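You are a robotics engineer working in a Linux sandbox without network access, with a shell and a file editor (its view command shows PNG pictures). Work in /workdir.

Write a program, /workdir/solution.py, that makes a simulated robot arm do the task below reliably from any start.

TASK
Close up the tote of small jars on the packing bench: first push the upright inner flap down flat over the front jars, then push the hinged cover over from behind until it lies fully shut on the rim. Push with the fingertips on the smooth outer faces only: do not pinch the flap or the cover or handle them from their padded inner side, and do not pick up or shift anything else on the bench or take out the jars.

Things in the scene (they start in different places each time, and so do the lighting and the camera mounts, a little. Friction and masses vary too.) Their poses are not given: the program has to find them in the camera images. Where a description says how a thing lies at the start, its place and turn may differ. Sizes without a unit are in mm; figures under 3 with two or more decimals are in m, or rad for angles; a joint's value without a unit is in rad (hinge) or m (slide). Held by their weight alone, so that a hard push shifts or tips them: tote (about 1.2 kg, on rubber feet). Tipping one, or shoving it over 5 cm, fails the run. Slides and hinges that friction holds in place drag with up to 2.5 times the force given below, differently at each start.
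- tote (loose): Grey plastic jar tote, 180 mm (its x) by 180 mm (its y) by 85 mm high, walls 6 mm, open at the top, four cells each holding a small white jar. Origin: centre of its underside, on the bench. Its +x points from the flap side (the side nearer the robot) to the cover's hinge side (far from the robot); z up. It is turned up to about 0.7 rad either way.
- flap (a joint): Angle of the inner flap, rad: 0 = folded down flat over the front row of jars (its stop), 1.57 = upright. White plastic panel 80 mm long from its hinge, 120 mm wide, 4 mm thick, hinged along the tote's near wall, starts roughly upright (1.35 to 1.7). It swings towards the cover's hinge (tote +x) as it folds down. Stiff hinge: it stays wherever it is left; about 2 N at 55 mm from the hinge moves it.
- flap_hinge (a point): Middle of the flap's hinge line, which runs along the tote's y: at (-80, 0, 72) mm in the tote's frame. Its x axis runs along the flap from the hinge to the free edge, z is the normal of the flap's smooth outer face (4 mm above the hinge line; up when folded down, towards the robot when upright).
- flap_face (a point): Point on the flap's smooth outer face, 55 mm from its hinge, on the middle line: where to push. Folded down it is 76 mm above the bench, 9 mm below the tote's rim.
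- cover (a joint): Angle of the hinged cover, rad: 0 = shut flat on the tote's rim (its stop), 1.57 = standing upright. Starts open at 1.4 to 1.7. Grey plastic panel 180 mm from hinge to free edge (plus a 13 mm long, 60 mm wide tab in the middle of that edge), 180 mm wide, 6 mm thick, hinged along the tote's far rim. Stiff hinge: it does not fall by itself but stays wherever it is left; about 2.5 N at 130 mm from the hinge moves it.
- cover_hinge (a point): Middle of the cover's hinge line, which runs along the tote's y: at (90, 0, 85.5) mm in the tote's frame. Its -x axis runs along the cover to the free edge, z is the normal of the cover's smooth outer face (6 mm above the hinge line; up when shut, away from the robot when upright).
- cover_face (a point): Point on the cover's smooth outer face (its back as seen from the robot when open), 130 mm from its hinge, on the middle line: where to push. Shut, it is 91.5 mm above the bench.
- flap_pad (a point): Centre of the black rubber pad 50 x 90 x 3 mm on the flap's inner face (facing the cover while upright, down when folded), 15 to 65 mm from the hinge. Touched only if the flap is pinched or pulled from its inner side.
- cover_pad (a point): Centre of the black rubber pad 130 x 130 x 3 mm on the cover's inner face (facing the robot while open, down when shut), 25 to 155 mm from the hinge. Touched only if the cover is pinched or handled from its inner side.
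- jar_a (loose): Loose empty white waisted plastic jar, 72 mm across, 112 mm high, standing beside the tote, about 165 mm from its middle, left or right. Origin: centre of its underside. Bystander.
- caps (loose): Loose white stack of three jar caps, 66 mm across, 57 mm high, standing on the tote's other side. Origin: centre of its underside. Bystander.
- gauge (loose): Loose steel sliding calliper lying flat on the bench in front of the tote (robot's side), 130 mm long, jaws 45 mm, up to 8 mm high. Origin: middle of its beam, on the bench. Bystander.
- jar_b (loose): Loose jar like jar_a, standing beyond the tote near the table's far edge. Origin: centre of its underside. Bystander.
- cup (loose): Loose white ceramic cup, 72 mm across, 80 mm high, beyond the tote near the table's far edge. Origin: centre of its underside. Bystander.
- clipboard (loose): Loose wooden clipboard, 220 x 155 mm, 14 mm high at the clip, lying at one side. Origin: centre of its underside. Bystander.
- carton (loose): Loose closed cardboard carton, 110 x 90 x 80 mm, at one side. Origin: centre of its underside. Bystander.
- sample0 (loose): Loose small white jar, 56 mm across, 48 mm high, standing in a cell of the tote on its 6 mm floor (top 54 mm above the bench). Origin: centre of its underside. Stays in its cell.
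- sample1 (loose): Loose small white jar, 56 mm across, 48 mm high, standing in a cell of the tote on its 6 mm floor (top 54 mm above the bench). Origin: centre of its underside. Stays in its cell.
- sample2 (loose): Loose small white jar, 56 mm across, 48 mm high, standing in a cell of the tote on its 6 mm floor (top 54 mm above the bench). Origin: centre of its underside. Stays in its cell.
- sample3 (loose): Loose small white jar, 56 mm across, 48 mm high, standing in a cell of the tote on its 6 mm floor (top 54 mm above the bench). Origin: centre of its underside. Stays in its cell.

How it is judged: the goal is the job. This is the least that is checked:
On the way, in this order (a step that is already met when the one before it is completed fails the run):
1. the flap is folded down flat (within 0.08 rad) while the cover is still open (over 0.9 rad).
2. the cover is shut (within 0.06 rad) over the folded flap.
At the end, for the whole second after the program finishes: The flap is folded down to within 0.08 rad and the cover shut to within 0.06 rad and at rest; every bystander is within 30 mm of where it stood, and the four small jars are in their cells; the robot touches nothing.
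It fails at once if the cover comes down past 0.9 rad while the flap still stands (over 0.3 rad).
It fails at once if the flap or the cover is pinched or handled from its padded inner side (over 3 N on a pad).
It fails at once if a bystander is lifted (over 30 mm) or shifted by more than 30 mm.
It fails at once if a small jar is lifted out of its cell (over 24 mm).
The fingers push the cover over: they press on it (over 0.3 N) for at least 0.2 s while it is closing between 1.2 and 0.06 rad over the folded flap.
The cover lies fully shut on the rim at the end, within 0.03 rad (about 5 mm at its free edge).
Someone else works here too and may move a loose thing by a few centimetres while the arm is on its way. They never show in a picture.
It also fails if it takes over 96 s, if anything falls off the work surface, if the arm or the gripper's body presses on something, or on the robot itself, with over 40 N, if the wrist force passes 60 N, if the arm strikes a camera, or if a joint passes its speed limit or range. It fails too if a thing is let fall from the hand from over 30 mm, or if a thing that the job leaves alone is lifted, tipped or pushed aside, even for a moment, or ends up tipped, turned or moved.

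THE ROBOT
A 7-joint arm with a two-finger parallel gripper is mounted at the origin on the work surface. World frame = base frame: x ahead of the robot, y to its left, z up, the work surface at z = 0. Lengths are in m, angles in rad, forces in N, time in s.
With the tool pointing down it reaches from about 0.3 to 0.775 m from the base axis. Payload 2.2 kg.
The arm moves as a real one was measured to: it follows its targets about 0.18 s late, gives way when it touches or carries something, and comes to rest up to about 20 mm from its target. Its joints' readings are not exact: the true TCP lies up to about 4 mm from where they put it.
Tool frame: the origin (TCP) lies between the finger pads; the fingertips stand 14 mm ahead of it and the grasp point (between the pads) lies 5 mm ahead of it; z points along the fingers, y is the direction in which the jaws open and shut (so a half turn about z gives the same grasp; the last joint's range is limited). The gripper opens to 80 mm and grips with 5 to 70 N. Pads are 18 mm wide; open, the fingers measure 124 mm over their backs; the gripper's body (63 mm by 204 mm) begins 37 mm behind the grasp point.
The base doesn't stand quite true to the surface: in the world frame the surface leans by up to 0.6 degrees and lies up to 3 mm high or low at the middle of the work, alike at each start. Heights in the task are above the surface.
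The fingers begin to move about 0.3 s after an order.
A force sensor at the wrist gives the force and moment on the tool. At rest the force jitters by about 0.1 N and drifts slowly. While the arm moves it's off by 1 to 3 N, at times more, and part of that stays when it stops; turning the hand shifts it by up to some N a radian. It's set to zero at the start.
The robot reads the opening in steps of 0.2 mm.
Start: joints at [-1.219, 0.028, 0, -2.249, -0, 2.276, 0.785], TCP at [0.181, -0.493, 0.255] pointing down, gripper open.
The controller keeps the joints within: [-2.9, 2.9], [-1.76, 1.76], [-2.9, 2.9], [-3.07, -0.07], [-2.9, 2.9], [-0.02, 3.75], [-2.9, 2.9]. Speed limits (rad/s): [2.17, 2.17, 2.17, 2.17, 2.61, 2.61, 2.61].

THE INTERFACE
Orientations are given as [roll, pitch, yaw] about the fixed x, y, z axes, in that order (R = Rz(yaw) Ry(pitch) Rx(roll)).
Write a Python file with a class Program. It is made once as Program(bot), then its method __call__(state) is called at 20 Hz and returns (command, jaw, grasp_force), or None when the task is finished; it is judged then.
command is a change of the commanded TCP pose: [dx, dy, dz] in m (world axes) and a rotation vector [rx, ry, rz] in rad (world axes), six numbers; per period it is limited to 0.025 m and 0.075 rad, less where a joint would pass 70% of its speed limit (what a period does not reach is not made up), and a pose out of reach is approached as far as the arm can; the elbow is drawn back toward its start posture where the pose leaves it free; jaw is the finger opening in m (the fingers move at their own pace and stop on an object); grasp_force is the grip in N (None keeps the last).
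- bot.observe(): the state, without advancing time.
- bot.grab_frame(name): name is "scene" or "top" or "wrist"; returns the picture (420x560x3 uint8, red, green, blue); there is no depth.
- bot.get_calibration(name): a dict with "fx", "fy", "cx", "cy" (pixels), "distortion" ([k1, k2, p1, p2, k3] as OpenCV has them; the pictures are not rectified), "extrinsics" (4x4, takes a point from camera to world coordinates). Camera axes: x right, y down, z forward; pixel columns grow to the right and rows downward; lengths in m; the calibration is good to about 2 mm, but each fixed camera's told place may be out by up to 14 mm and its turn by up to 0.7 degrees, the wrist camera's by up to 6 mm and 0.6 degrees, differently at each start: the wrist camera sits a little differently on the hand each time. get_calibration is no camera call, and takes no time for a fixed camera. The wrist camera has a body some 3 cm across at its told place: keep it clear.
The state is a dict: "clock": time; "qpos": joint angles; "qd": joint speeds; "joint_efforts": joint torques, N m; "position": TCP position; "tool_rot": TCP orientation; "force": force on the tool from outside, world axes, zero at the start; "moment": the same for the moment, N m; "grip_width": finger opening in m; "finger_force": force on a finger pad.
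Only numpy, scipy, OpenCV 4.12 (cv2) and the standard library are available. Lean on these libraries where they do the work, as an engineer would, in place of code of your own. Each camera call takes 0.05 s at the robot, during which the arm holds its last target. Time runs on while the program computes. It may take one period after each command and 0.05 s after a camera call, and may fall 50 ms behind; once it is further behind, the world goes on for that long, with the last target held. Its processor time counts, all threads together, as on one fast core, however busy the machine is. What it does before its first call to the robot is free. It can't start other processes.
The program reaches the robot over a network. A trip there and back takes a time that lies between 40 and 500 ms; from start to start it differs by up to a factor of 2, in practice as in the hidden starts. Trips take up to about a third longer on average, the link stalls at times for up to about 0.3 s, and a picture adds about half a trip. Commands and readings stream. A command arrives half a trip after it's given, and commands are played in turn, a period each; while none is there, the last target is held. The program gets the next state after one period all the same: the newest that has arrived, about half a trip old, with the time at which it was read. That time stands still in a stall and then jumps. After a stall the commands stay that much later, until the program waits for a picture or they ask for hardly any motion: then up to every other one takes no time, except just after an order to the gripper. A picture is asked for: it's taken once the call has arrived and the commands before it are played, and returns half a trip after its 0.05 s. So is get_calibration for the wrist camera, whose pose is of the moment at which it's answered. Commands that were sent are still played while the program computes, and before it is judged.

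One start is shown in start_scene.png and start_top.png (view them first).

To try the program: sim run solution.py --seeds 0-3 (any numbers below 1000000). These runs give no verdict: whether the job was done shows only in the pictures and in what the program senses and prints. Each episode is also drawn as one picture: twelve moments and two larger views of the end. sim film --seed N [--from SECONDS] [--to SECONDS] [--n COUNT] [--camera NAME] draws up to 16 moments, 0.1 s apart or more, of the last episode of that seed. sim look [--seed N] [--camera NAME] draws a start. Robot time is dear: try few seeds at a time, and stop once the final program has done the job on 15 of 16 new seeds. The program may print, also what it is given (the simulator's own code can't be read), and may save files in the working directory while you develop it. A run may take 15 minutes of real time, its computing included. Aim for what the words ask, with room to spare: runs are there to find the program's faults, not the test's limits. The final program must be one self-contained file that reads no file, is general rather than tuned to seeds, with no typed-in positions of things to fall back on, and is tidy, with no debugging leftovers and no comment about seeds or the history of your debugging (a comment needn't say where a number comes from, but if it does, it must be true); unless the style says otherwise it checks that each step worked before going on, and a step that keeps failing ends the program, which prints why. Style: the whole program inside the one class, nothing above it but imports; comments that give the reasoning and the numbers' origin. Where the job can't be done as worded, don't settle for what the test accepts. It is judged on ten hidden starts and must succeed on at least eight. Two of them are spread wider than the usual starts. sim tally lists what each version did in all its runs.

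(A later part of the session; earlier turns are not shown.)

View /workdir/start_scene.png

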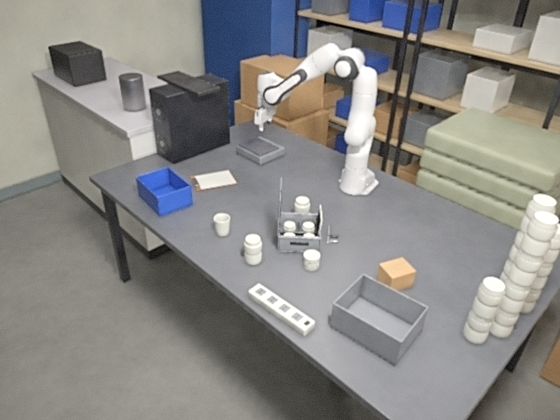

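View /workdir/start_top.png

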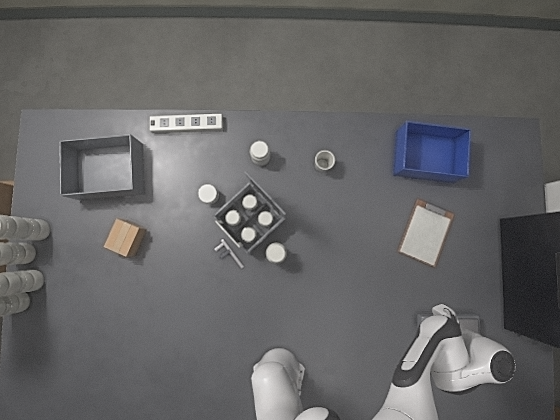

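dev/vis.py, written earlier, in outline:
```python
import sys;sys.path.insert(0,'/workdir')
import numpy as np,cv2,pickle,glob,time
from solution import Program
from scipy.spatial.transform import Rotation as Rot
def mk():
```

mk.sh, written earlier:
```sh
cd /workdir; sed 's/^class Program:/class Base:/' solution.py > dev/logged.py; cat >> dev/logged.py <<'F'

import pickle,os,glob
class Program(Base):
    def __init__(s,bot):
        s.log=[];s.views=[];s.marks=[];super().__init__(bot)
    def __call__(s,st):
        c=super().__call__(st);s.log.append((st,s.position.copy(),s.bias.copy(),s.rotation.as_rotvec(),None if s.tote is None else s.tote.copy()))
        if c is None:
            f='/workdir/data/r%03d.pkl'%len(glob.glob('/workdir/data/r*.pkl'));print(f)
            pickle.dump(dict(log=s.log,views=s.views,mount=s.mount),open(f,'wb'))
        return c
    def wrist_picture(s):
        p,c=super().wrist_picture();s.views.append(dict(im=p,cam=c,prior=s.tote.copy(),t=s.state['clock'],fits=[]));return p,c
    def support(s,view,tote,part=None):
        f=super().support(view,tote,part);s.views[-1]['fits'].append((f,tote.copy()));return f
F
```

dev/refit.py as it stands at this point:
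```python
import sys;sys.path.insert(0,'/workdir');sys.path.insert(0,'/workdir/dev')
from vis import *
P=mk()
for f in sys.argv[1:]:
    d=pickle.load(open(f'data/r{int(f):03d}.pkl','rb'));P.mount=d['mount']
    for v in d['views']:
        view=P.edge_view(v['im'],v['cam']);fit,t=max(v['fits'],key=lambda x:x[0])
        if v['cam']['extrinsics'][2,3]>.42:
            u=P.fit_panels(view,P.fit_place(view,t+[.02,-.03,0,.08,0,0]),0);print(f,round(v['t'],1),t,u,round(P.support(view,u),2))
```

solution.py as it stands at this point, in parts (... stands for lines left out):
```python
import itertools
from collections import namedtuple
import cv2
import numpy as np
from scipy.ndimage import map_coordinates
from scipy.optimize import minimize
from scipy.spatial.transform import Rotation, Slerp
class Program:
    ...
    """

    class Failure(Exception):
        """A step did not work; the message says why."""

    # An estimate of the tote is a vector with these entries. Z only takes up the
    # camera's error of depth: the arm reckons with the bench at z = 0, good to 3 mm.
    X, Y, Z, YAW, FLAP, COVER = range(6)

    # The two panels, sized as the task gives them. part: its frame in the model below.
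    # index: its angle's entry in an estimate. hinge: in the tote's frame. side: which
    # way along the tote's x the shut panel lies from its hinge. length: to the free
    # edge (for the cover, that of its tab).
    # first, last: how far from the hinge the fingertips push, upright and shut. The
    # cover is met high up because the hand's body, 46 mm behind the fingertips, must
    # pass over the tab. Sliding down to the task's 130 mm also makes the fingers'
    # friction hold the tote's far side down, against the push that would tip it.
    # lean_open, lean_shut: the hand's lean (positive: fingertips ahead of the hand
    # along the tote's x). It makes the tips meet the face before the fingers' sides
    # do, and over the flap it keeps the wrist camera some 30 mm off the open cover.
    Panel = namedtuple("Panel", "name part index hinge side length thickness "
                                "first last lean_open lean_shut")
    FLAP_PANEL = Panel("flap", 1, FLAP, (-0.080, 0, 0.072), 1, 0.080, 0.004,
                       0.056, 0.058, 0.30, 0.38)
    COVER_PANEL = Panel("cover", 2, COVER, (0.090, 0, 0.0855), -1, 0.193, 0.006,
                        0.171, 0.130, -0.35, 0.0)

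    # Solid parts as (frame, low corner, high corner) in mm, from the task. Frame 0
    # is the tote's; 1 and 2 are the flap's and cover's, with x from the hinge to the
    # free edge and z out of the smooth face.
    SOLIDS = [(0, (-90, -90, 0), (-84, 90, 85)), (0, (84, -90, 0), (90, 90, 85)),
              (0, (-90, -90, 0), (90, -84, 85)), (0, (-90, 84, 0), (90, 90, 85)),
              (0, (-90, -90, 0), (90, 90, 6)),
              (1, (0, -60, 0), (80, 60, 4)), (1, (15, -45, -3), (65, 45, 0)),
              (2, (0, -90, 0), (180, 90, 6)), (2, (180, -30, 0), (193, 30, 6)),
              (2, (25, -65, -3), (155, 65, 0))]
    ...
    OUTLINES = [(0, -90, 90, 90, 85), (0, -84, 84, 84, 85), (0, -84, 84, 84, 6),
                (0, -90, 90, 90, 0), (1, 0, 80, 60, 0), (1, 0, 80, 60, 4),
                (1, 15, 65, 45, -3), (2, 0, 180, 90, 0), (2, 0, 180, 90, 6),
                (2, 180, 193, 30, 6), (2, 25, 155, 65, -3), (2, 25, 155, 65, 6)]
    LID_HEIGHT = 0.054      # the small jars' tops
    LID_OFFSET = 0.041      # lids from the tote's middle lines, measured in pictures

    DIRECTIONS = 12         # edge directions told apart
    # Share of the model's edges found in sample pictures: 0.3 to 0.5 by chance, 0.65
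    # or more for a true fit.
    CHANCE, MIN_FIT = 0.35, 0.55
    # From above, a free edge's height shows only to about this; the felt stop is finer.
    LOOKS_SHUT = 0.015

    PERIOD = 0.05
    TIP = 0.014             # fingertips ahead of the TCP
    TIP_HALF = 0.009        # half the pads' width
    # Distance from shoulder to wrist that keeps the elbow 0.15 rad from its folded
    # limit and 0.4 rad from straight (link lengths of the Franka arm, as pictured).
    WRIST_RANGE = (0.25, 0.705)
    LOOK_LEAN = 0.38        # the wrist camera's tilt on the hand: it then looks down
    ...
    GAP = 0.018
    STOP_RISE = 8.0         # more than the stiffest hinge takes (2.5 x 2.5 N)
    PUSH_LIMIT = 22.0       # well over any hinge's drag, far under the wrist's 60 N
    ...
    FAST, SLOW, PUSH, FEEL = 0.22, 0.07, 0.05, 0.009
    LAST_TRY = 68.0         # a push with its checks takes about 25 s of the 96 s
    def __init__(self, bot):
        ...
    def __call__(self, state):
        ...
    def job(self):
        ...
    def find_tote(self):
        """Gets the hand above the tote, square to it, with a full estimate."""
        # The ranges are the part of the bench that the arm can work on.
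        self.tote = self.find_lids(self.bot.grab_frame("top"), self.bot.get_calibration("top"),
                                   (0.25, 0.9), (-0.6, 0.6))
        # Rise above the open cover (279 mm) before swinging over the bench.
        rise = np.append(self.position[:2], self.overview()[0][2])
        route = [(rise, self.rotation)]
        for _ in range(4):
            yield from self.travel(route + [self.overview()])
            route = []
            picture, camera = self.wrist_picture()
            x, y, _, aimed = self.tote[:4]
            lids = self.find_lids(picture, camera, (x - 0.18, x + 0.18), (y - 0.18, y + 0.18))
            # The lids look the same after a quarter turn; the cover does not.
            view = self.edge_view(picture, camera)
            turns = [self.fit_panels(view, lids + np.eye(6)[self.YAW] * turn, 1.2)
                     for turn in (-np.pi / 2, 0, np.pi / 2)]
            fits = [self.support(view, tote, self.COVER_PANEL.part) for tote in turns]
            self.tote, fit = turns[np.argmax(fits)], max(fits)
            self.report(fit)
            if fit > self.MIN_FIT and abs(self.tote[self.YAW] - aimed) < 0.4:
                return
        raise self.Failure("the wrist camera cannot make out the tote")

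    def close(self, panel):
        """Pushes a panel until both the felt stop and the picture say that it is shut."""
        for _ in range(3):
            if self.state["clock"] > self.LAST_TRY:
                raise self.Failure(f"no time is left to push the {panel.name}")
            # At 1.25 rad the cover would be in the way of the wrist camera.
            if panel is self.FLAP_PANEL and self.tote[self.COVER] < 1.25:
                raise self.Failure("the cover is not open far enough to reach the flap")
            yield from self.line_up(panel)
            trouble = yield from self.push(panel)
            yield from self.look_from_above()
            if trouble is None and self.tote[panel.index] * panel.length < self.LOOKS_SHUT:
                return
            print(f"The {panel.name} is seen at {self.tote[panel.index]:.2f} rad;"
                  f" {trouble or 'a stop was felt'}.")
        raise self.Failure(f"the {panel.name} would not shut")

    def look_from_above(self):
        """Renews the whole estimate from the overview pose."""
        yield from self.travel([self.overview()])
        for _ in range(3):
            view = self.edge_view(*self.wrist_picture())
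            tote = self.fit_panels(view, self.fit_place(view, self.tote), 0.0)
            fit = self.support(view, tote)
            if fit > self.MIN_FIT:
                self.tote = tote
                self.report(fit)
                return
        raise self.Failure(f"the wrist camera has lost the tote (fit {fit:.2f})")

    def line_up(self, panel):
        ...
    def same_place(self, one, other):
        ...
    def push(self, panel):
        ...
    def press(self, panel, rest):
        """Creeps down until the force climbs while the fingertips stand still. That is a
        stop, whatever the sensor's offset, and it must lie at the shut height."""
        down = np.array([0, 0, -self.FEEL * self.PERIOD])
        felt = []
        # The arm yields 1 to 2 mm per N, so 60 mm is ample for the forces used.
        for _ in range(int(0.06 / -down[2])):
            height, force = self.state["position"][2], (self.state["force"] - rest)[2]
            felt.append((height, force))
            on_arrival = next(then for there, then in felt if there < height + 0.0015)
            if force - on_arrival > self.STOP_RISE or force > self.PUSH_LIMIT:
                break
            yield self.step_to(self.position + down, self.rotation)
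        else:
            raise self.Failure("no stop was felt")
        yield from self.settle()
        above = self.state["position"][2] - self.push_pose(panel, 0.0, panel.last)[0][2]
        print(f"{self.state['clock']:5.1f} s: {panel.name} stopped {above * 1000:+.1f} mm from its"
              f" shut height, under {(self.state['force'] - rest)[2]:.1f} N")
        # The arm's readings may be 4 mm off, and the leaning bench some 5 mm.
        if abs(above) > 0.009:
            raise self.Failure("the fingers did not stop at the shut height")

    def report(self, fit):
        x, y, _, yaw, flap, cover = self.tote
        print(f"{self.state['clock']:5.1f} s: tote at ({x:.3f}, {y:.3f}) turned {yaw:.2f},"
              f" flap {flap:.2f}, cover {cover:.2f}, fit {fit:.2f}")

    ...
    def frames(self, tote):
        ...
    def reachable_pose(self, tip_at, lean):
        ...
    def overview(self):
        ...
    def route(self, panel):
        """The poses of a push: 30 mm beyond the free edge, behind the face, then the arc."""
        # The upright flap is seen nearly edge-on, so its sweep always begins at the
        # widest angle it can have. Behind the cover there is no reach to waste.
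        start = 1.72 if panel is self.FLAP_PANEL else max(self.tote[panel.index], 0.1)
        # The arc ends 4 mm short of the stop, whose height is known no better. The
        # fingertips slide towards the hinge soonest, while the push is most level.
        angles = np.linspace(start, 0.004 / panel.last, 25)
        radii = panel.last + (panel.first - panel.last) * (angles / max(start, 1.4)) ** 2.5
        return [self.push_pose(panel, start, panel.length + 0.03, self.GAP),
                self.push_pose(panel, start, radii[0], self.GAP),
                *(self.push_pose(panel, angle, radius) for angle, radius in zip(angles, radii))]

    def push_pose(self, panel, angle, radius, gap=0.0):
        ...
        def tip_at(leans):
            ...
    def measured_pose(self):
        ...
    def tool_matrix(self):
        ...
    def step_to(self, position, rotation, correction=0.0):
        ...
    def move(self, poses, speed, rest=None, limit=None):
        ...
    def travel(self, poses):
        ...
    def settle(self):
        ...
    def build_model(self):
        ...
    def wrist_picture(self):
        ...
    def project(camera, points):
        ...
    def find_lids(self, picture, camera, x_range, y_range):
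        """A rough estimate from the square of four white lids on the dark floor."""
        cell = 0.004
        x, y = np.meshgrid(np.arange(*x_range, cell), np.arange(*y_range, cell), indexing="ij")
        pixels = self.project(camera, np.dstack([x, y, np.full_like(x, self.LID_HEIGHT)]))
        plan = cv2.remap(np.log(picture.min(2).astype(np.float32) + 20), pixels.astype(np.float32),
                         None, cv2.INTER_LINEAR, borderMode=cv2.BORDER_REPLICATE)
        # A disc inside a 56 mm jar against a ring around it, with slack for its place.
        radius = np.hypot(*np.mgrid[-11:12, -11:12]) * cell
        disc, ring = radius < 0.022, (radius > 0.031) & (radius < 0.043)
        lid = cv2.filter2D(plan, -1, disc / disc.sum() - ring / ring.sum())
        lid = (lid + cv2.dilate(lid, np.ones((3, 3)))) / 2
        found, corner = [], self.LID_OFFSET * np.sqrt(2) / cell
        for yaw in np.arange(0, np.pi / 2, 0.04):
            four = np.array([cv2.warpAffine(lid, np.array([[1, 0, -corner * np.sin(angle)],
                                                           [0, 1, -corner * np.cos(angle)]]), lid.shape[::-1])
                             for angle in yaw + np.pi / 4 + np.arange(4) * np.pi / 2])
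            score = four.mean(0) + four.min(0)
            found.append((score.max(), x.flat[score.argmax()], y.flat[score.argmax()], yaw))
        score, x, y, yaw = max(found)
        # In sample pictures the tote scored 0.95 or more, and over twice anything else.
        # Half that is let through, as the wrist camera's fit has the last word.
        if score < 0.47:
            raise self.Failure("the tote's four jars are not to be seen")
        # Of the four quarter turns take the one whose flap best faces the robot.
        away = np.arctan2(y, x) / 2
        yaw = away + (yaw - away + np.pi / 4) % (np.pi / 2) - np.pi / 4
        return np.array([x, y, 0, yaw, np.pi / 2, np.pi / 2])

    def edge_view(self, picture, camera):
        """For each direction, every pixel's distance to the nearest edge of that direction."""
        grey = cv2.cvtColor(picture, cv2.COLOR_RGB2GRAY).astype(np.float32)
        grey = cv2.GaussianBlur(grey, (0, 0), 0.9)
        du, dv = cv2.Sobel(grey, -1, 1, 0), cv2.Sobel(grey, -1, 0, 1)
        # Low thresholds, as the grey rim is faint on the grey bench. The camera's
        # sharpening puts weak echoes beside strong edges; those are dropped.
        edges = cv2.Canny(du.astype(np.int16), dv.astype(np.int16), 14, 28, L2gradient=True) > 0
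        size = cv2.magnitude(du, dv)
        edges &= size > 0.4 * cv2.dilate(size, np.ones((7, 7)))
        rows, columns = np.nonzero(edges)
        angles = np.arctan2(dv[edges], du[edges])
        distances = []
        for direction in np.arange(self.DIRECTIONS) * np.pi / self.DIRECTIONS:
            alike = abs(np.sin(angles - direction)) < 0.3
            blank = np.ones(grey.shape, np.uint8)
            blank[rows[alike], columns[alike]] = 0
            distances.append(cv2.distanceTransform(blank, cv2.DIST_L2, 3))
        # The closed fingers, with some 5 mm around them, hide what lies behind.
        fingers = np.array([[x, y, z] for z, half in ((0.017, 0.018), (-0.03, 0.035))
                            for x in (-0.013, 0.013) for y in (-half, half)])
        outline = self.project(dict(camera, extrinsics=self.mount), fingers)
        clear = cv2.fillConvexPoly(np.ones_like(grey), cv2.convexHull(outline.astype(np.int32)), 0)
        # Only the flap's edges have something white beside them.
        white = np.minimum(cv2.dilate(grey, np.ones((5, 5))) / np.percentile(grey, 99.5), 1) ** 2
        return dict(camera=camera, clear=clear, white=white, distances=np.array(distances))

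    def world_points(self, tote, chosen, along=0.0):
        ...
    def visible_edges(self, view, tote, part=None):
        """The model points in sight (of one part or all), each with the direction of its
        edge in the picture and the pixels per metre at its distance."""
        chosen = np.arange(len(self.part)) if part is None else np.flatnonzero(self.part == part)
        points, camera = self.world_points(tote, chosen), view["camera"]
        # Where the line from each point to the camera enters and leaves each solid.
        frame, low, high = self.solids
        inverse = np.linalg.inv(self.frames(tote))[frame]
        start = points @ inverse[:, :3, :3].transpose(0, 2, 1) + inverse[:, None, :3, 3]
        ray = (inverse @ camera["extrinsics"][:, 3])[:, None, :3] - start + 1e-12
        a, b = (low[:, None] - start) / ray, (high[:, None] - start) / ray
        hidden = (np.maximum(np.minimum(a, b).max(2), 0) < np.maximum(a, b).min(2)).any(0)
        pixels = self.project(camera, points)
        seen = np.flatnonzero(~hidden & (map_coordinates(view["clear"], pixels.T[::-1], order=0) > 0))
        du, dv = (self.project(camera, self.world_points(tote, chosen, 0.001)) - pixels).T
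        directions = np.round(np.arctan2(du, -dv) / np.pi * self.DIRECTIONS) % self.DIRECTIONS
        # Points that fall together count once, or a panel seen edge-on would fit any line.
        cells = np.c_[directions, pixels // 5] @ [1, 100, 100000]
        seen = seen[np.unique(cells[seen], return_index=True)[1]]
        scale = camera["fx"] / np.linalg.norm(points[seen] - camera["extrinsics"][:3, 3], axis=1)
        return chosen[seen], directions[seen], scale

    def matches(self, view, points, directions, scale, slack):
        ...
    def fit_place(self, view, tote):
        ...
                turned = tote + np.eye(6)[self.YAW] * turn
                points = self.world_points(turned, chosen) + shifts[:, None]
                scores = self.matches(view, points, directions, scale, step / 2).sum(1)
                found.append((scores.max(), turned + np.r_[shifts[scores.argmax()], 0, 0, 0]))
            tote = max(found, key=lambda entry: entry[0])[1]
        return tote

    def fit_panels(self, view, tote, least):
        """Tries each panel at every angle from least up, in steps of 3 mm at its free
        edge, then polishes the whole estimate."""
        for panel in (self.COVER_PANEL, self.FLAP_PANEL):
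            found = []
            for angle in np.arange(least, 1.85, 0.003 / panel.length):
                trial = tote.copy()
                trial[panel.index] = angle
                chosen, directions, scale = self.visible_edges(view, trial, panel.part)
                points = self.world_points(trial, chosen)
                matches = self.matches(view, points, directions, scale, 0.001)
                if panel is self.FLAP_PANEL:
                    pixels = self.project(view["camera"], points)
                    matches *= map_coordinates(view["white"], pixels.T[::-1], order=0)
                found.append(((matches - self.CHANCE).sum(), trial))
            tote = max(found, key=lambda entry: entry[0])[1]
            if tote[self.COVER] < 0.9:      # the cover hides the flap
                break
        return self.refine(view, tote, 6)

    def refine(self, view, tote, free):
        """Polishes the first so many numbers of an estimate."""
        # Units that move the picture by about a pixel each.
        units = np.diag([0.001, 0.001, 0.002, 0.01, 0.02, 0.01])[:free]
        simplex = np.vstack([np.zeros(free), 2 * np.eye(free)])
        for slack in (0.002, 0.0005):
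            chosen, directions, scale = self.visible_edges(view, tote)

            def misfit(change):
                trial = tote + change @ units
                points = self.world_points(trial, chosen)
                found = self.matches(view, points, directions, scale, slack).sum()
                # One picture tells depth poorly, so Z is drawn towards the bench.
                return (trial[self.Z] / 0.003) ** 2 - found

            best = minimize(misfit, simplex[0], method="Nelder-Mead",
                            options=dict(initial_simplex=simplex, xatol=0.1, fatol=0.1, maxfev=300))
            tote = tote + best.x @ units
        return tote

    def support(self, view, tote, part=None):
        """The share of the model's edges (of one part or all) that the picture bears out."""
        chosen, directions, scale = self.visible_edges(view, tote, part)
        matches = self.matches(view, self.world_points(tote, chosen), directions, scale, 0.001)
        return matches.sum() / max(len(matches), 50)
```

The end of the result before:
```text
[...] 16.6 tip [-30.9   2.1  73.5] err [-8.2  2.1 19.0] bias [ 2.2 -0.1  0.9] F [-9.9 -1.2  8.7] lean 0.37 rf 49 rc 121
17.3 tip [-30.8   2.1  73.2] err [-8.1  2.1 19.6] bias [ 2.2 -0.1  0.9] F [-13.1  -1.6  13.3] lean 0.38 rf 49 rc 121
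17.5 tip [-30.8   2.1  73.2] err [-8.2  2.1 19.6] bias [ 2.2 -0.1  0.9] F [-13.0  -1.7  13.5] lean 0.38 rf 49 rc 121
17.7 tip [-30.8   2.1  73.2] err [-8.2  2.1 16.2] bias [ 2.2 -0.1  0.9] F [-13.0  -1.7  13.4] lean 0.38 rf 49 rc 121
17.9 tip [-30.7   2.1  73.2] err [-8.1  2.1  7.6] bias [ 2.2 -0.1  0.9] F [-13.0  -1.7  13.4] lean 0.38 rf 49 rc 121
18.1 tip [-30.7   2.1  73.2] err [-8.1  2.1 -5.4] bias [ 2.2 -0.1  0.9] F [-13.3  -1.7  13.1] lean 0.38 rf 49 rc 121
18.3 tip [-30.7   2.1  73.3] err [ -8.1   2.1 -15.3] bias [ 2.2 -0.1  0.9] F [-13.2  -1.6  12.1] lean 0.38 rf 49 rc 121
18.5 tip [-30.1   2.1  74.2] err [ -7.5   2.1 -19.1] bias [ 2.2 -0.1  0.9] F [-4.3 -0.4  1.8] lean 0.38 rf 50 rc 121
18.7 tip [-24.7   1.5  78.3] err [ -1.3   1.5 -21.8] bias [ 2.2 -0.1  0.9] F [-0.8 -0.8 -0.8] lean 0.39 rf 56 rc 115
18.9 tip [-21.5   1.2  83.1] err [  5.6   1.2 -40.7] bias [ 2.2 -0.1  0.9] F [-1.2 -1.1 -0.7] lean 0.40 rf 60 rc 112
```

```bash
cd /workdir; cp solution.py dev/v1.py; python3 - <<'E'
s=open('solution.py').read()
def r(a,b):
    global s
    assert a in s,a
    s=s.replace(a,b)
# ---- contact
r("0.056, 0.058, 0.30, 0.38","0.065, 0.051, 0.30, 0.38")
r('''    # first, last: how far from the hinge the fingertips push, upright and shut. The
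    # cover is met high up because the hand's body, 46 mm behind the fingertips, must
    # pass over the tab. Sliding down to the task's 130 mm also makes the fingers'
    # friction hold the tote's far side down, against the push that would tip it.
''','''    # first, last: how far from the hinge the fingertips push, upright and shut (the
    # task names 55 and 130 mm). Sliding towards the hinge makes their friction hold the
    # tote down against the push that would tip or shift it. The cover is met high up
    # because the hand's body, 46 mm behind the fingertips, must pass over the tab.
''')
r("radii = panel.last + (panel.first - panel.last) * (angles / max(start, 1.4)) ** 2.5",
  "shares = np.minimum(angles / np.clip(self.tote[panel.index], 1.35, 1.72), 1)\n        radii = panel.last + (panel.first - panel.last) * shares ** 2.5")
r('''            height, force = self.state["position"][2], (self.state["force"] - rest)[2]
''','''            height = self.state["position"][2]
            *sideways, force = self.state["force"] - rest
''')
r('''            yield self.step_to(self.position + down, self.rotation)
''','''            # Giving way sideways, at 0.4 mm/s per N, keeps the tote from being shoved.
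            ease = 0.0004 * self.PERIOD * np.append(sideways, 0)
            yield self.step_to(self.position + down + ease, self.rotation)
''')
# ---- vision
i=s.index("    def fit_panels(self");j=s.index("    def refine(self")
s=s[:i]+'''    def sweep(self, view, tote, panel, least):
        """Tries a panel at every angle from least up, in steps of 3 mm at its free edge."""
        trials = np.tile(tote, (int((1.85 - least) * panel.length / 0.003), 1))
        trials[:, panel.index] = np.linspace(least, 1.85, len(trials))
        return max(trials, key=lambda trial: self.evidence(view, trial, panel))

    def evidence(self, view, tote, panel):
        """How many more of a panel's edge points are found than chance would give."""
        chosen, directions, scale = self.visible_edges(view, tote, panel.part)
        points = self.world_points(tote, chosen)
        matches = self.matches(view, points, directions, scale, 0.002)
        if panel is self.FLAP_PANEL:
            matches *= self.sample(view, "white", points)
        return (matches - self.CHANCE).sum()

    def fit_open_tote(self, view, tote):
        """The whole estimate, from a rough one of the tote with both panels upright."""
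        tote = self.refine(view, tote, 4, part=0)
        for panel in (self.COVER_PANEL, self.FLAP_PANEL):
            tote = self.sweep(view, tote, panel, 1.3)
        return self.refine(view, tote, 6)

    def flap_hides_jars(self, view, tote):
        """From above, the angle of a nearly flat flap hardly shows. What does show is
        that it is white where, between the rear jars, the floor is dark."""
        x, y = np.mgrid[0.008:0.07:0.004, -0.008:0.009:0.004].reshape(2, -1)
        front, rear = (self.sample(view, "grey", (self.frames(tote)[0] @ [
            side * x, y, np.full_like(x, 0.076), np.ones_like(x)])[:3].T) for side in (-1, 1))
        self.ratio = np.percentile(front, 10) / np.median(rear)
        return np.percentile(front, 10) > 1.5 * np.median(rear)

    def sample(self, view, name, points):
        return map_coordinates(view[name], self.project(view["camera"], points).T[::-1], order=0)

'''+s[j:]
r("def refine(self, view, tote, free):","def refine(self, view, tote, free, part=None):")
r('''        for slack in (0.002, 0.0005):
            chosen, directions, scale = self.visible_edges(view, tote)''','''        for slack in (0.002, 0.0005):
            chosen, directions, scale = self.visible_edges(view, tote, part)''')
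r('"""Polishes the first so many numbers of an estimate."""','"""Polishes the first so many numbers of an estimate, on one part\'s edges or all."""')
r("clear=clear, white=white, distances=np.array(distances))","grey=grey, clear=clear, white=white,\n                    distances=np.array(distances))")
r('''(map_coordinates(view["clear"], pixels.T[::-1], order=0) > 0)''','''(self.sample(view, "clear", points) > 0)''')
open('solution.py','w').write(s)
E
cat > dev/robust.py <<'E'
import sys;sys.path.insert(0,'/workdir');sys.path.insert(0,'/workdir/dev')
from vis import *
P=mk();rng=np.random.default_rng(int(sys.argv[1]))
for f in sys.argv[2:]:
    d=pickle.load(open(f'data/r{int(f):03d}.pkl','rb'));P.mount=d['mount'];pushed=False;L=d['log']
    tp=next((l[0]['clock'] for l in L if l[0]['position'][2]<.1),99)
    for k,v in enumerate(d['views']):
        if v['cam']['extrinsics'][2,3]<.42: continue
        t=max(v['fits'],key=lambda x:x[0])[1]
        if (f,k)==('9',0): t=v['fits'][1][1]
        view=P.edge_view(v['im'],v['cam'])
        if t[5]>.9: P.flap_hides_jars(view,t)
        if v['t']<tp:
            lids=P.find_lids(v['im'],v['cam'],(t[0]-.18,t[0]+.18),(t[1]-.18,t[1]+.18));lids[3]=t[3]+(lids[3]-t[3]+np.pi/4)%(np.pi/2)-np.pi/4
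            for j in range(2):
                l=lids+j*np.r_[rng.uniform(-.004,.004,2),0,rng.uniform(-.04,.04),0,0]
                T=[P.fit_open_tote(view,l+np.eye(6)[3]*a*np.pi/2) for a in(0,-1,1)]
                print(f,k,'open ratio %.2f'%P.ratio,(T[0]-t)[:2]*1000,T[0][4:],t[4:],'cov',np.round([P.evidence(view,u,P.COVER_PANEL) for u in T]),'flap',np.round([P.evidence(view,u,P.FLAP_PANEL) for u in T]),'sup %.2f'%P.support(view,T[0]))
        else:
            u=t.copy();u[4]=0;u=P.refine(view,P.fit_place(view,u),4);A=np.arange(0,1.85,.0155);E=np.array([P.evidence(view,np.r_[u[:5],a],P.COVER_PANEL) for a in A]);b=A[E.argmax()]
            print(f,k,'later ratio %.2f'%P.ratio,'cover %.2f (%.2f)'%(b,t[5]),'peak %.0f other %.0f'%(E.max(),E[abs(A-b)>.2].max()))
E
export OMP_NUM_THREADS=1; (python3 dev/robust.py 0 0 1 2 >/tmp/a & python3 dev/robust.py 0 3 4 5 >/tmp/b & python3 dev/robust.py 0 6 7 8 >/tmp/c & python3 dev/robust.py 0 9 10 11 12 >/tmp/d; wait); cat /tmp/a /tmp/b /tmp/c /tmp/d | sort -k3,3 -s
```

```text
0 4 later ratio 3.58 cover 1.61 (1.60) peak 111 other 74
0 6 later ratio 3.58 cover 0.00 (0.00) peak 147 other 73
1 3 later ratio 2.74 cover 1.67 (1.67) peak 109 other 78
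1 5 later ratio 2.74 cover 0.05 (0.04) peak 145 other 59
2 3 later ratio 2.67 cover 1.66 (1.66) peak 114 other 84
2 5 later ratio 2.67 cover 0.00 (-0.03) peak 148 other 69
3 2 later ratio 3.59 cover 1.44 (1.44) peak 122 other 90
3 4 later ratio 3.59 cover 0.00 (-0.02) peak 142 other 58
4 2 later ratio 3.63 cover 1.66 (1.66) peak 105 other 76
4 4 later ratio 3.63 cover 0.00 (-0.01) peak 138 other 57
5 2 later ratio 3.13 cover 1.41 (1.41) peak 115 other 75
5 4 later ratio 3.13 cover 0.00 (-0.03) peak 134 other 57
6 4 later ratio 3.29 cover 1.44 (1.44) peak 111 other 66
6 6 later ratio 3.36 cover 1.43 (1.43) peak 112 other 60
6 8 later ratio 3.36 cover 0.00 (-0.02) peak 140 other 46
7 3 later ratio 3.12 cover 1.69 (1.69) peak 111 other 87
7 5 later ratio 1.58 cover 1.07 (1.08) peak 122 other 27
7 7 later ratio 1.58 cover 0.02 (0.01) peak 146 other 56
8 2 later ratio 2.26 cover 1.60 (1.59) peak 132 other 67
8 4 later ratio 2.26 cover 0.00 (-0.02) peak 141 other 64
10 2 later ratio 3.19 cover 1.53 (1.54) peak 131 other 95
11 2 later ratio 4.15 cover 1.50 (1.51) peak 121 other 93
12 3 later ratio 4.05 cover 1.55 (1.56) peak 117 other 79
0 0 open ratio 0.63 [-0.048 -0.137] [1.699 1.632] [1.697 1.632] cov [157.   2.  16.] flap [  4. -12. -12.] sup 0.79
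0 0 open ratio 0.63 [0.006 0.114] [1.696 1.633] [1.697 1.632] cov [158.   3.  16.] flap [  4. -11. -12.] sup 0.79
0 1 open ratio 0.58 [ 0.131 -0.312] [1.803 1.609] [1.364 1.624] cov [118.  17.  18.] flap [ -3. -10. -13.] sup 0.76
0 1 open ratio 0.58 [ 0.149 -0.308] [1.804 1.609] [1.364 1.624] cov [118.  19.  25.] flap [ -3.  -9. -11.] sup 0.76
0 3 open ratio 0.59 [-0.383  0.579] [1.704 1.606] [0.372 1.605] cov [116.  16.  15.] flap [ -6. -13. -12.] sup 0.75
0 3 open ratio 0.59 [-0.359  0.478] [1.705 1.605] [0.372 1.605] cov [116.  16.  14.] flap [ -6. -13. -12.] sup 0.75
1 0 open ratio 0.88 [-0.03 -0.1 ] [1.739 1.626] [1.739 1.625] cov [126. -11.  39.] flap [15. -7. -4.] sup 0.77
1 0 open ratio 0.88 [0.059 0.019] [1.745 1.627] [1.739 1.625] cov [129. -10.  39.] flap [14. -7. -4.] sup 0.77
1 1 open ratio 0.88 [-2.262  0.081] [1.719 1.688] [1.369 1.668] cov [109.   7.  25.] flap [ 5. -7. -5.] sup 0.80
1 1 open ratio 0.88 [-2.239  0.103] [1.72  1.687] [1.369 1.668] cov [111.  13.  28.] flap [  5. -14. -16.] sup 0.79
2 0 open ratio 0.73 [-0.066  0.028] [1.65  1.682] [1.65  1.682] cov [131.  34.  10.] flap [ 22. -16.  -5.] sup 0.76
2 0 open ratio 0.73 [-0.031  0.016] [1.649 1.682] [1.65  1.682] cov [131.  33.  12.] flap [ 21. -16.  -5.] sup 0.76
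2 1 open ratio 0.55 [ 0.123 -0.045] [1.677 1.645] [1.675 1.646] cov [104.   9.  54.] flap [  9. -19. -15.] sup 0.73
2 1 open ratio 0.55 [ 0.094 -0.051] [1.677 1.646] [1.675 1.646] cov [105.   9.  56.] flap [  9. -19. -15.] sup 0.73
3 0 open ratio 0.66 [0.043 0.069] [1.523 1.444] [1.478 1.446] cov [124.  24.   2.] flap [22. -5. -9.] sup 0.80
3 0 open ratio 0.66 [-0.139 -0.009] [1.523 1.447] [1.478 1.446] cov [126.  18.   2.] flap [22. -5. -9.] sup 0.80
4 0 open ratio 0.69 [-0.037 -0.038] [1.64  1.662] [1.641 1.662] cov [79.  6. 22.] flap [18. -6. -5.] sup 0.79
4 0 open ratio 0.69 [-0.038 -0.047] [1.64  1.663] [1.641 1.662] cov [77. 17. 23.] flap [18. -6. -5.] sup 0.79
5 0 open ratio 0.60 [-0.065  0.035] [1.419 1.406] [1.421 1.406] cov [124.  37.  50.] flap [ 28. -21. -21.] sup 0.78
5 0 open ratio 0.60 [-0.067  0.061] [1.42  1.405] [1.421 1.406] cov [125.  37.  50.] flap [ 28. -21. -21.] sup 0.78
6 0 open ratio 0.84 [0.072 0.137] [1.54  1.437] [1.538 1.437] cov [117.  16.   9.] flap [ 22. -11. -17.] sup 0.74
6 0 open ratio 0.84 [0.158 0.045] [1.541 1.436] [1.538 1.437] cov [116.  17.  15.] flap [ 22. -18. -17.] sup 0.74
6 2 open ratio 0.80 [-0.311 -0.085] [1.528 1.441] [1.533 1.44 ] cov [104.  19. -27.] flap [  9. -13. -18.] sup 0.73
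6 2 open ratio 0.80 [-0.207 -0.124] [1.528 1.44 ] [1.533 1.44 ] cov [103.  20. -26.] flap [ 10. -13. -18.] sup 0.73
7 0 open ratio 0.75 [-0.075 -0.132] [1.448 1.641] [1.45 1.64] cov [119.   1.  34.] flap [ 23.  -3. -10.] sup 0.76
7 0 open ratio 0.75 [-0.07  -0.075] [1.449 1.641] [1.45 1.64] cov [117.   1.  66.] flap [ 23.  -3. -18.] sup 0.76
7 1 open ratio 0.83 [-1.56  -1.288] [1.41  1.699] [1.389 1.678] cov [110.  28.  63.] flap [ 30. -14. -18.] sup 0.78
7 1 open ratio 0.83 [-1.757 -1.463] [1.457 1.699] [1.389 1.678] cov [109.  24.  63.] flap [ 15.  -5. -18.] sup 0.77
8 0 open ratio 0.57 [-0.018 -0.032] [1.585 1.612] [1.585 1.612] cov [107.   6.  42.] flap [ 24.  -8. -12.] sup 0.80
8 0 open ratio 0.57 [-0.11  -0.083] [1.584 1.613] [1.585 1.612] cov [108.  13.  49.] flap [ 24.  -8. -12.] sup 0.79
9 0 open ratio 0.82 [-0.143 -0.26 ] [1.718 1.695] [1.714 1.254] cov [111.   5.  46.] flap [ 14.  -9. -17.] sup 0.84
9 0 open ratio 0.82 [-0.063 -0.25 ] [1.718 1.695] [1.714 1.254] cov [109.   4.  46.] flap [ 13.  -9. -17.] sup 0.84
9 1 open ratio 0.79 [ 0.395 -0.367] [1.737 1.65 ] [1.745 1.656] cov [133.  16.  44.] flap [ 24. -10. -12.] sup 0.78
9 1 open ratio 0.79 [ 0.434 -0.354] [1.737 1.649] [1.745 1.656] cov [133.   9.  26.] flap [ 25.  -7. -12.] sup 0.78
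10 0 open ratio 0.59 [ 0.028 -0.011] [1.518 1.547] [1.516 1.546] cov [128.   8.  16.] flap [ 32. -10. -28.] sup 0.83
10 0 open ratio 0.59 [0.033 0.042] [1.516 1.546] [1.516 1.546] cov [126.   8.  17.] flap [ 33. -10. -24.] sup 0.83
11 0 open ratio 0.95 [0.252 0.055] [1.592 1.514] [1.588 1.526] cov [81. 19. 26.] flap [ 32.  -8. -15.] sup 0.80
11 0 open ratio 0.95 [0.28  0.079] [1.593 1.514] [1.588 1.526] cov [81. 19. 46.] flap [ 31.  -7. -19.] sup 0.80
12 0 open ratio 0.59 [ 0.125 -0.046] [1.638 1.579] [1.634 1.579] cov [125.  26. -11.] flap [  7. -12. -11.] sup 0.73
12 0 open ratio 0.59 [-0.004  0.034] [1.635 1.578] [1.634 1.579] cov [122.  24.  -9.] flap [  7. -13.  -3.] sup 0.73
12 1 open ratio 0.80 [ 0.071 -0.083] [1.67 1.56] [1.669 1.561] cov [123.  14.  19.] flap [  4.  -8. -15.] sup 0.77
12 1 open ratio 0.80 [-0.061  0.037] [1.667 1.56 ] [1.669 1.561] cov [124.  14.  24.] flap [  5.  -9. -14.] sup 0.77
```

```bash
cd /workdir; python3 - <<'E'
s=open('solution.py').read()
def r(a,b):
    global s
    assert a in s,a
    s=s.replace(a,b)
r('''        return (matches - self.CHANCE).sum()
''','''        # Seen within 0.15 rad of edge-on, a panel borrows the rim's edges: count it less.
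        eye = np.linalg.solve(self.frames(tote)[panel.part], view["camera"]["extrinsics"][:, 3])
        slant = np.arctan2(abs(eye[2]), abs(eye[0]))
        return (matches - self.CHANCE).sum() * np.interp(slant, [0.05, 0.15], [0.4, 1])
''')
r('''            # The lids look the same after a quarter turn; the cover does not.
''','''            # The lids look the same after a quarter turn; the panels do not.
''')
r('''            turns = [self.fit_panels(view, lids + np.eye(6)[self.YAW] * turn, 1.2)
                     for turn in (-np.pi / 2, 0, np.pi / 2)]
            fits = [self.support(view, tote, self.COVER_PANEL.part) for tote in turns]
            self.tote, fit = turns[np.argmax(fits)], max(fits)
''','''            turns = [self.fit_open_tote(view, lids + np.eye(6)[self.YAW] * turn)
                     for turn in (-np.pi / 2, 0, np.pi / 2)]
            self.tote = max(turns, key=lambda tote: self.evidence(view, tote, self.COVER_PANEL)
                            + self.evidence(view, tote, self.FLAP_PANEL))
            fit = self.support(view, self.tote)
''')
r('''            tote = self.fit_panels(view, self.fit_place(view, self.tote), 0.0)
''','''            tote = self.refine(view, self.fit_place(view, self.tote), 4)
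            tote = self.refine(view, self.sweep(view, tote, self.COVER_PANEL, 0.0), 5)
            if tote[self.COVER] > self.COVER_OPEN:
                if self.flap_hides_jars(view, tote):
                    tote[self.FLAP] = 0.0
                else:
                    tote = self.sweep(view, tote, self.FLAP_PANEL, 0.3)
''')
r("X, Y, Z, YAW, FLAP, COVER = range(6)","X, Y, Z, YAW, COVER, FLAP = range(6)")
r("x, y, _, yaw, flap, cover = self.tote","x, y, _, yaw, cover, flap = self.tote")
r("[0.001, 0.001, 0.002, 0.01, 0.02, 0.01]","[0.001, 0.001, 0.002, 0.01, 0.01, 0.02]")
r('''            # At 1.25 rad the cover would be in the way of the wrist camera.
            if panel is self.FLAP_PANEL and self.tote[self.COVER] < 1.25:''','''            if panel is self.FLAP_PANEL and self.tote[self.COVER] < self.COVER_OPEN:''')
r("self.tote[panel.index] * panel.length < self.LOOKS_SHUT","self.tote[panel.index] < self.LOOKS_SHUT")
r('''    # From above, a free edge's height shows only to about this; the felt stop is finer.
    LOOKS_SHUT = 0.015
''','''    # From above, the shut cover's angle shows to some 0.04 rad; the felt stop is finer.
    LOOKS_SHUT = 0.08
    # Lower than this, the cover hides the jars and is in the wrist camera's way.
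    COVER_OPEN = 1.25
''')
r('''        self.ratio = np.percentile(front, 10) / np.median(rear)
        return np.percentile(front, 10) > 1.5 * np.median(rear)
''','''        # The ratio in sample pictures: under 1 with the flap up, over 2.2 with it down.
        return np.percentile(front, 10) > 1.5 * np.median(rear)
''')
r('''        x, y = np.mgrid[0.008:0.07:0.004, -0.008:0.009:0.004].reshape(2, -1)
        front, rear = (self.sample(view, "grey", (self.frames(tote)[0] @ [
            side * x, y, np.full_like(x, 0.076), np.ones_like(x)])[:3].T) for side in (-1, 1))
''','''        # Strips along the middle line, between the jars, at the folded flap's height.
        x, y = np.mgrid[0.008:0.07:0.004, -0.008:0.009:0.004].reshape(2, -1)
        strip, base = np.c_[x, y, np.full_like(x, 0.076), np.ones_like(x)], self.frames(tote)[0]
        rear = self.sample(view, "grey", strip @ base[:3].T)
        front = self.sample(view, "grey", (strip * [-1, 1, 1, 1]) @ base[:3].T)
''')
r('''    def support(self, view, tote, part=None):
        """The share of the model's edges (of one part or all) that the picture bears out."""
        chosen, directions, scale = self.visible_edges(view, tote, part)''','''    def support(self, view, tote):
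        """The share of the model's edges that the picture bears out."""
        chosen, directions, scale = self.visible_edges(view, tote)''')
r('''            four = np.array([cv2.warpAffine(lid, np.array([[1, 0, -corner * np.sin(angle)],
                                                           [0, 1, -corner * np.cos(angle)]]), lid.shape[::-1])
                             for angle in yaw + np.pi / 4 + np.arange(4) * np.pi / 2])
''','''            shifts = [np.array([[1, 0, -corner * np.sin(angle)], [0, 1, -corner * np.cos(angle)]])
                      for angle in yaw + np.pi / 4 + np.arange(4) * np.pi / 2]
            four = np.array([cv2.warpAffine(lid, shift, lid.shape[::-1]) for shift in shifts])
''')
r("        return matches.sum() / max(len(matches), 50)","        return matches.sum() / max(len(matches), 50)    # a handful of points prove nothing")
open('solution.py','w').write(s)
s=open('dev/mk.sh').read().replace("def support(s,view,tote,part=None)","def support(s,view,tote)").replace("support(view,tote,part)","support(view,tote)")
open('dev/mk.sh','w').write(s)
s=open('dev/kin.py').read();open('dev/kin.py','w').write(s)
E
cat > dev/robust.py <<'E'
import sys;sys.path.insert(0,'/workdir');sys.path.insert(0,'/workdir/dev')
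from vis import *
P=mk();rng=np.random.default_rng(1);P.travel=lambda p:iter(());P.overview=lambda:0;P.report=lambda f:setattr(P,'fit',f)
for f in sys.argv[1:]:
    d=pickle.load(open(f'data/r{int(f):03d}.pkl','rb'));P.mount=d['mount'];L=d['log']
    tp=next((l[0]['clock'] for l in L if l[0]['position'][2]<.1),99)
    for k,v in enumerate(d['views']):
        if v['cam']['extrinsics'][2,3]<.42: continue
        t=max(v['fits'],key=lambda x:x[0])[1]
        if (f,k)==('9',0): t=v['fits'][1][1].copy();t[5]=1.68
        if int(f)<13: t=t[[0,1,2,3,5,4]]
        im=np.clip(v['im']*rng.uniform(.6,1.1)+rng.normal(0,2,v['im'].shape),0,255).astype(np.uint8)
        view=P.edge_view(im,v['cam']);o=''
        if v['t']<tp:
            l=P.find_lids(im,v['cam'],(t[0]-.18,t[0]+.18),(t[1]-.18,t[1]+.18));l[3]=t[3]+(l[3]-t[3]+np.pi/4)%(np.pi/2)-np.pi/4
            T=[P.fit_open_tote(view,l+np.eye(6)[3]*a*np.pi/2) for a in(0,-1,1)]
            o='turns %s cover %.2f'%(np.round([P.evidence(view,u,P.COVER_PANEL)+P.evidence(view,u,P.FLAP_PANEL) for u in T]),T[0][4])
        else: t[5]=0
        P.tote=t+[.03,-.02,0,.1,0,0];P.wrist_picture=lambda:(im,v['cam']);list(P.look_from_above());u=P.tote
        A=np.arange(0,1.85,.0155);E=np.array([P.evidence(view,np.r_[u[:4],a,u[5]],P.COVER_PANEL) for a in A]);b=A[E.argmax()]
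        print(f,k,'open ' if o else 'later','dxy %.1f'%(np.linalg.norm((u-t)[:2])*1000),'cover %.2f (%.2f) flap %.2f fit %.2f'%(u[4],t[4],u[5],P.fit),'peak %.0f other %.0f'%(E.max(),E[abs(A-b)>.15].max()),o)
E
export OMP_NUM_THREADS=1; (python3 dev/robust.py 0 1 2 >/tmp/a & python3 dev/robust.py 3 4 5 >/tmp/b & python3 dev/robust.py 6 7 8 >/tmp/c & python3 dev/robust.py 9 10 11 12 >/tmp/d; wait); cat /tmp/a /tmp/b /tmp/c /tmp/d | sort -k3,3 -s
```

```text
0 4 later dxy 0.2 cover 1.61 (1.60) flap 0.00 fit 0.77 peak 118 other 76 
0 6 later dxy 0.0 cover 0.01 (0.00) flap 0.00 fit 0.89 peak 147 other 93 
1 3 later dxy 0.2 cover 1.69 (1.67) flap 0.00 fit 0.82 peak 107 other 62 
1 5 later dxy 0.9 cover 0.00 (0.04) flap 0.00 fit 0.88 peak 148 other 77 
2 3 later dxy 0.1 cover 1.66 (1.66) flap 0.00 fit 0.75 peak 111 other 65 
2 5 later dxy 0.1 cover -0.03 (-0.03) flap 0.00 fit 0.89 peak 146 other 76 
3 2 later dxy 0.0 cover 1.44 (1.44) flap 0.00 fit 0.82 peak 122 other 89 
3 4 later dxy 0.2 cover -0.02 (-0.02) flap 0.00 fit 0.88 peak 143 other 77 
4 2 later dxy 0.1 cover 1.66 (1.66) flap 0.00 fit 0.84 peak 104 other 77 
4 4 later dxy 0.1 cover -0.01 (-0.01) flap 0.00 fit 0.88 peak 134 other 67 
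5 2 later dxy 0.1 cover 1.41 (1.41) flap 0.00 fit 0.78 peak 94 other 68 
5 4 later dxy 0.0 cover -0.03 (-0.03) flap 0.00 fit 0.88 peak 137 other 67 
6 4 later dxy 0.1 cover 1.44 (1.44) flap 0.00 fit 0.78 peak 113 other 63 
6 6 later dxy 0.1 cover 1.43 (1.43) flap 0.00 fit 0.78 peak 103 other 59 
6 8 later dxy 0.1 cover -0.02 (-0.02) flap 0.00 fit 0.84 peak 139 other 64 
7 3 later dxy 0.0 cover 1.69 (1.69) flap 0.00 fit 0.84 peak 111 other 80 
7 5 later dxy 0.3 cover 1.08 (1.08) flap 0.00 fit 0.78 peak 122 other 28 
7 7 later dxy 0.1 cover 0.01 (0.01) flap 0.00 fit 0.85 peak 140 other 80 
8 2 later dxy 0.1 cover 1.60 (1.59) flap 0.00 fit 0.78 peak 134 other 66 
8 4 later dxy 0.0 cover -0.02 (-0.02) flap 0.00 fit 0.85 peak 140 other 77 
10 2 later dxy 0.4 cover 1.54 (1.54) flap 0.00 fit 0.81 peak 128 other 95 
11 2 later dxy 0.0 cover 1.51 (1.51) flap 0.00 fit 0.83 peak 119 other 94 
12 3 later dxy 0.3 cover 1.56 (1.56) flap 0.00 fit 0.79 peak 119 other 78 
0 0 open  dxy 0.0 cover 1.63 (1.63) flap 1.66 fit 0.77 peak 137 other 76 turns [150.  -3.  -7.] cover 1.63
0 1 open  dxy 0.1 cover 1.61 (1.62) flap 1.77 fit 0.75 peak 116 other 88 turns [115.   2.  -0.] cover 1.61
0 3 open  dxy 0.1 cover 1.61 (1.61) flap 1.81 fit 0.73 peak 114 other 75 turns [109.   3.   3.] cover 1.60
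1 0 open  dxy 0.1 cover 1.63 (1.62) flap 1.70 fit 0.76 peak 121 other 69 turns [150. -15.   6.] cover 1.63
1 1 open  dxy 0.3 cover 1.67 (1.67) flap 1.77 fit 0.75 peak 142 other 80 turns [116.  -1.  12.] cover 1.69
2 0 open  dxy 0.0 cover 1.68 (1.68) flap 1.66 fit 0.75 peak 129 other 73 turns [147.  11.   2.] cover 1.68
2 1 open  dxy 0.1 cover 1.64 (1.65) flap 1.62 fit 0.72 peak 103 other 67 turns [113.   2.   6.] cover 1.64
3 0 open  dxy 0.1 cover 1.44 (1.45) flap 1.42 fit 0.80 peak 120 other 92 turns [136.   8.  -2.] cover 1.45
4 0 open  dxy 0.1 cover 1.65 (1.66) flap 1.66 fit 0.77 peak 84 other 79 turns [95.  0.  5.] cover 1.66
5 0 open  dxy 0.0 cover 1.41 (1.41) flap 1.46 fit 0.77 peak 117 other 84 turns [125.   4.   9.] cover 1.41
6 0 open  dxy 0.1 cover 1.44 (1.44) flap 1.54 fit 0.74 peak 101 other 62 turns [134.   2. -10.] cover 1.44
6 2 open  dxy 0.1 cover 1.44 (1.44) flap 1.54 fit 0.73 peak 88 other 57 turns [98.  6. -4.] cover 1.44
7 0 open  dxy 0.1 cover 1.64 (1.64) flap 1.46 fit 0.75 peak 115 other 80 turns [140.  -3.   9.] cover 1.64
7 1 open  dxy 0.2 cover 1.68 (1.68) flap 1.50 fit 0.73 peak 131 other 89 turns [117.  -1.   9.] cover 1.71
8 0 open  dxy 0.0 cover 1.61 (1.61) flap 1.58 fit 0.79 peak 108 other 59 turns [131.   2.  10.] cover 1.61
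9 0 open  dxy 0.3 cover 1.69 (1.68) flap 1.66 fit 0.80 peak 107 other 78 turns [124.  -2.   2.] cover 1.69
9 1 open  dxy 0.7 cover 1.65 (1.66) flap 1.70 fit 0.78 peak 119 other 78 turns [159.  -2.  16.] cover 1.65
10 0 open  dxy 0.1 cover 1.55 (1.55) flap 1.50 fit 0.81 peak 127 other 101 turns [148.   4.  -4.] cover 1.55
11 0 open  dxy 0.0 cover 1.52 (1.53) flap 1.58 fit 0.80 peak 79 other 71 turns [102.   4.   1.] cover 1.51
12 0 open  dxy 0.1 cover 1.58 (1.58) flap 1.58 fit 0.72 peak 117 other 77 turns [130.  -1.  -8.] cover 1.58
12 1 open  dxy 0.1 cover 1.56 (1.56) flap 1.62 fit 0.75 peak 108 other 76 turns [120.   1.  -8.] cover 1.56
```

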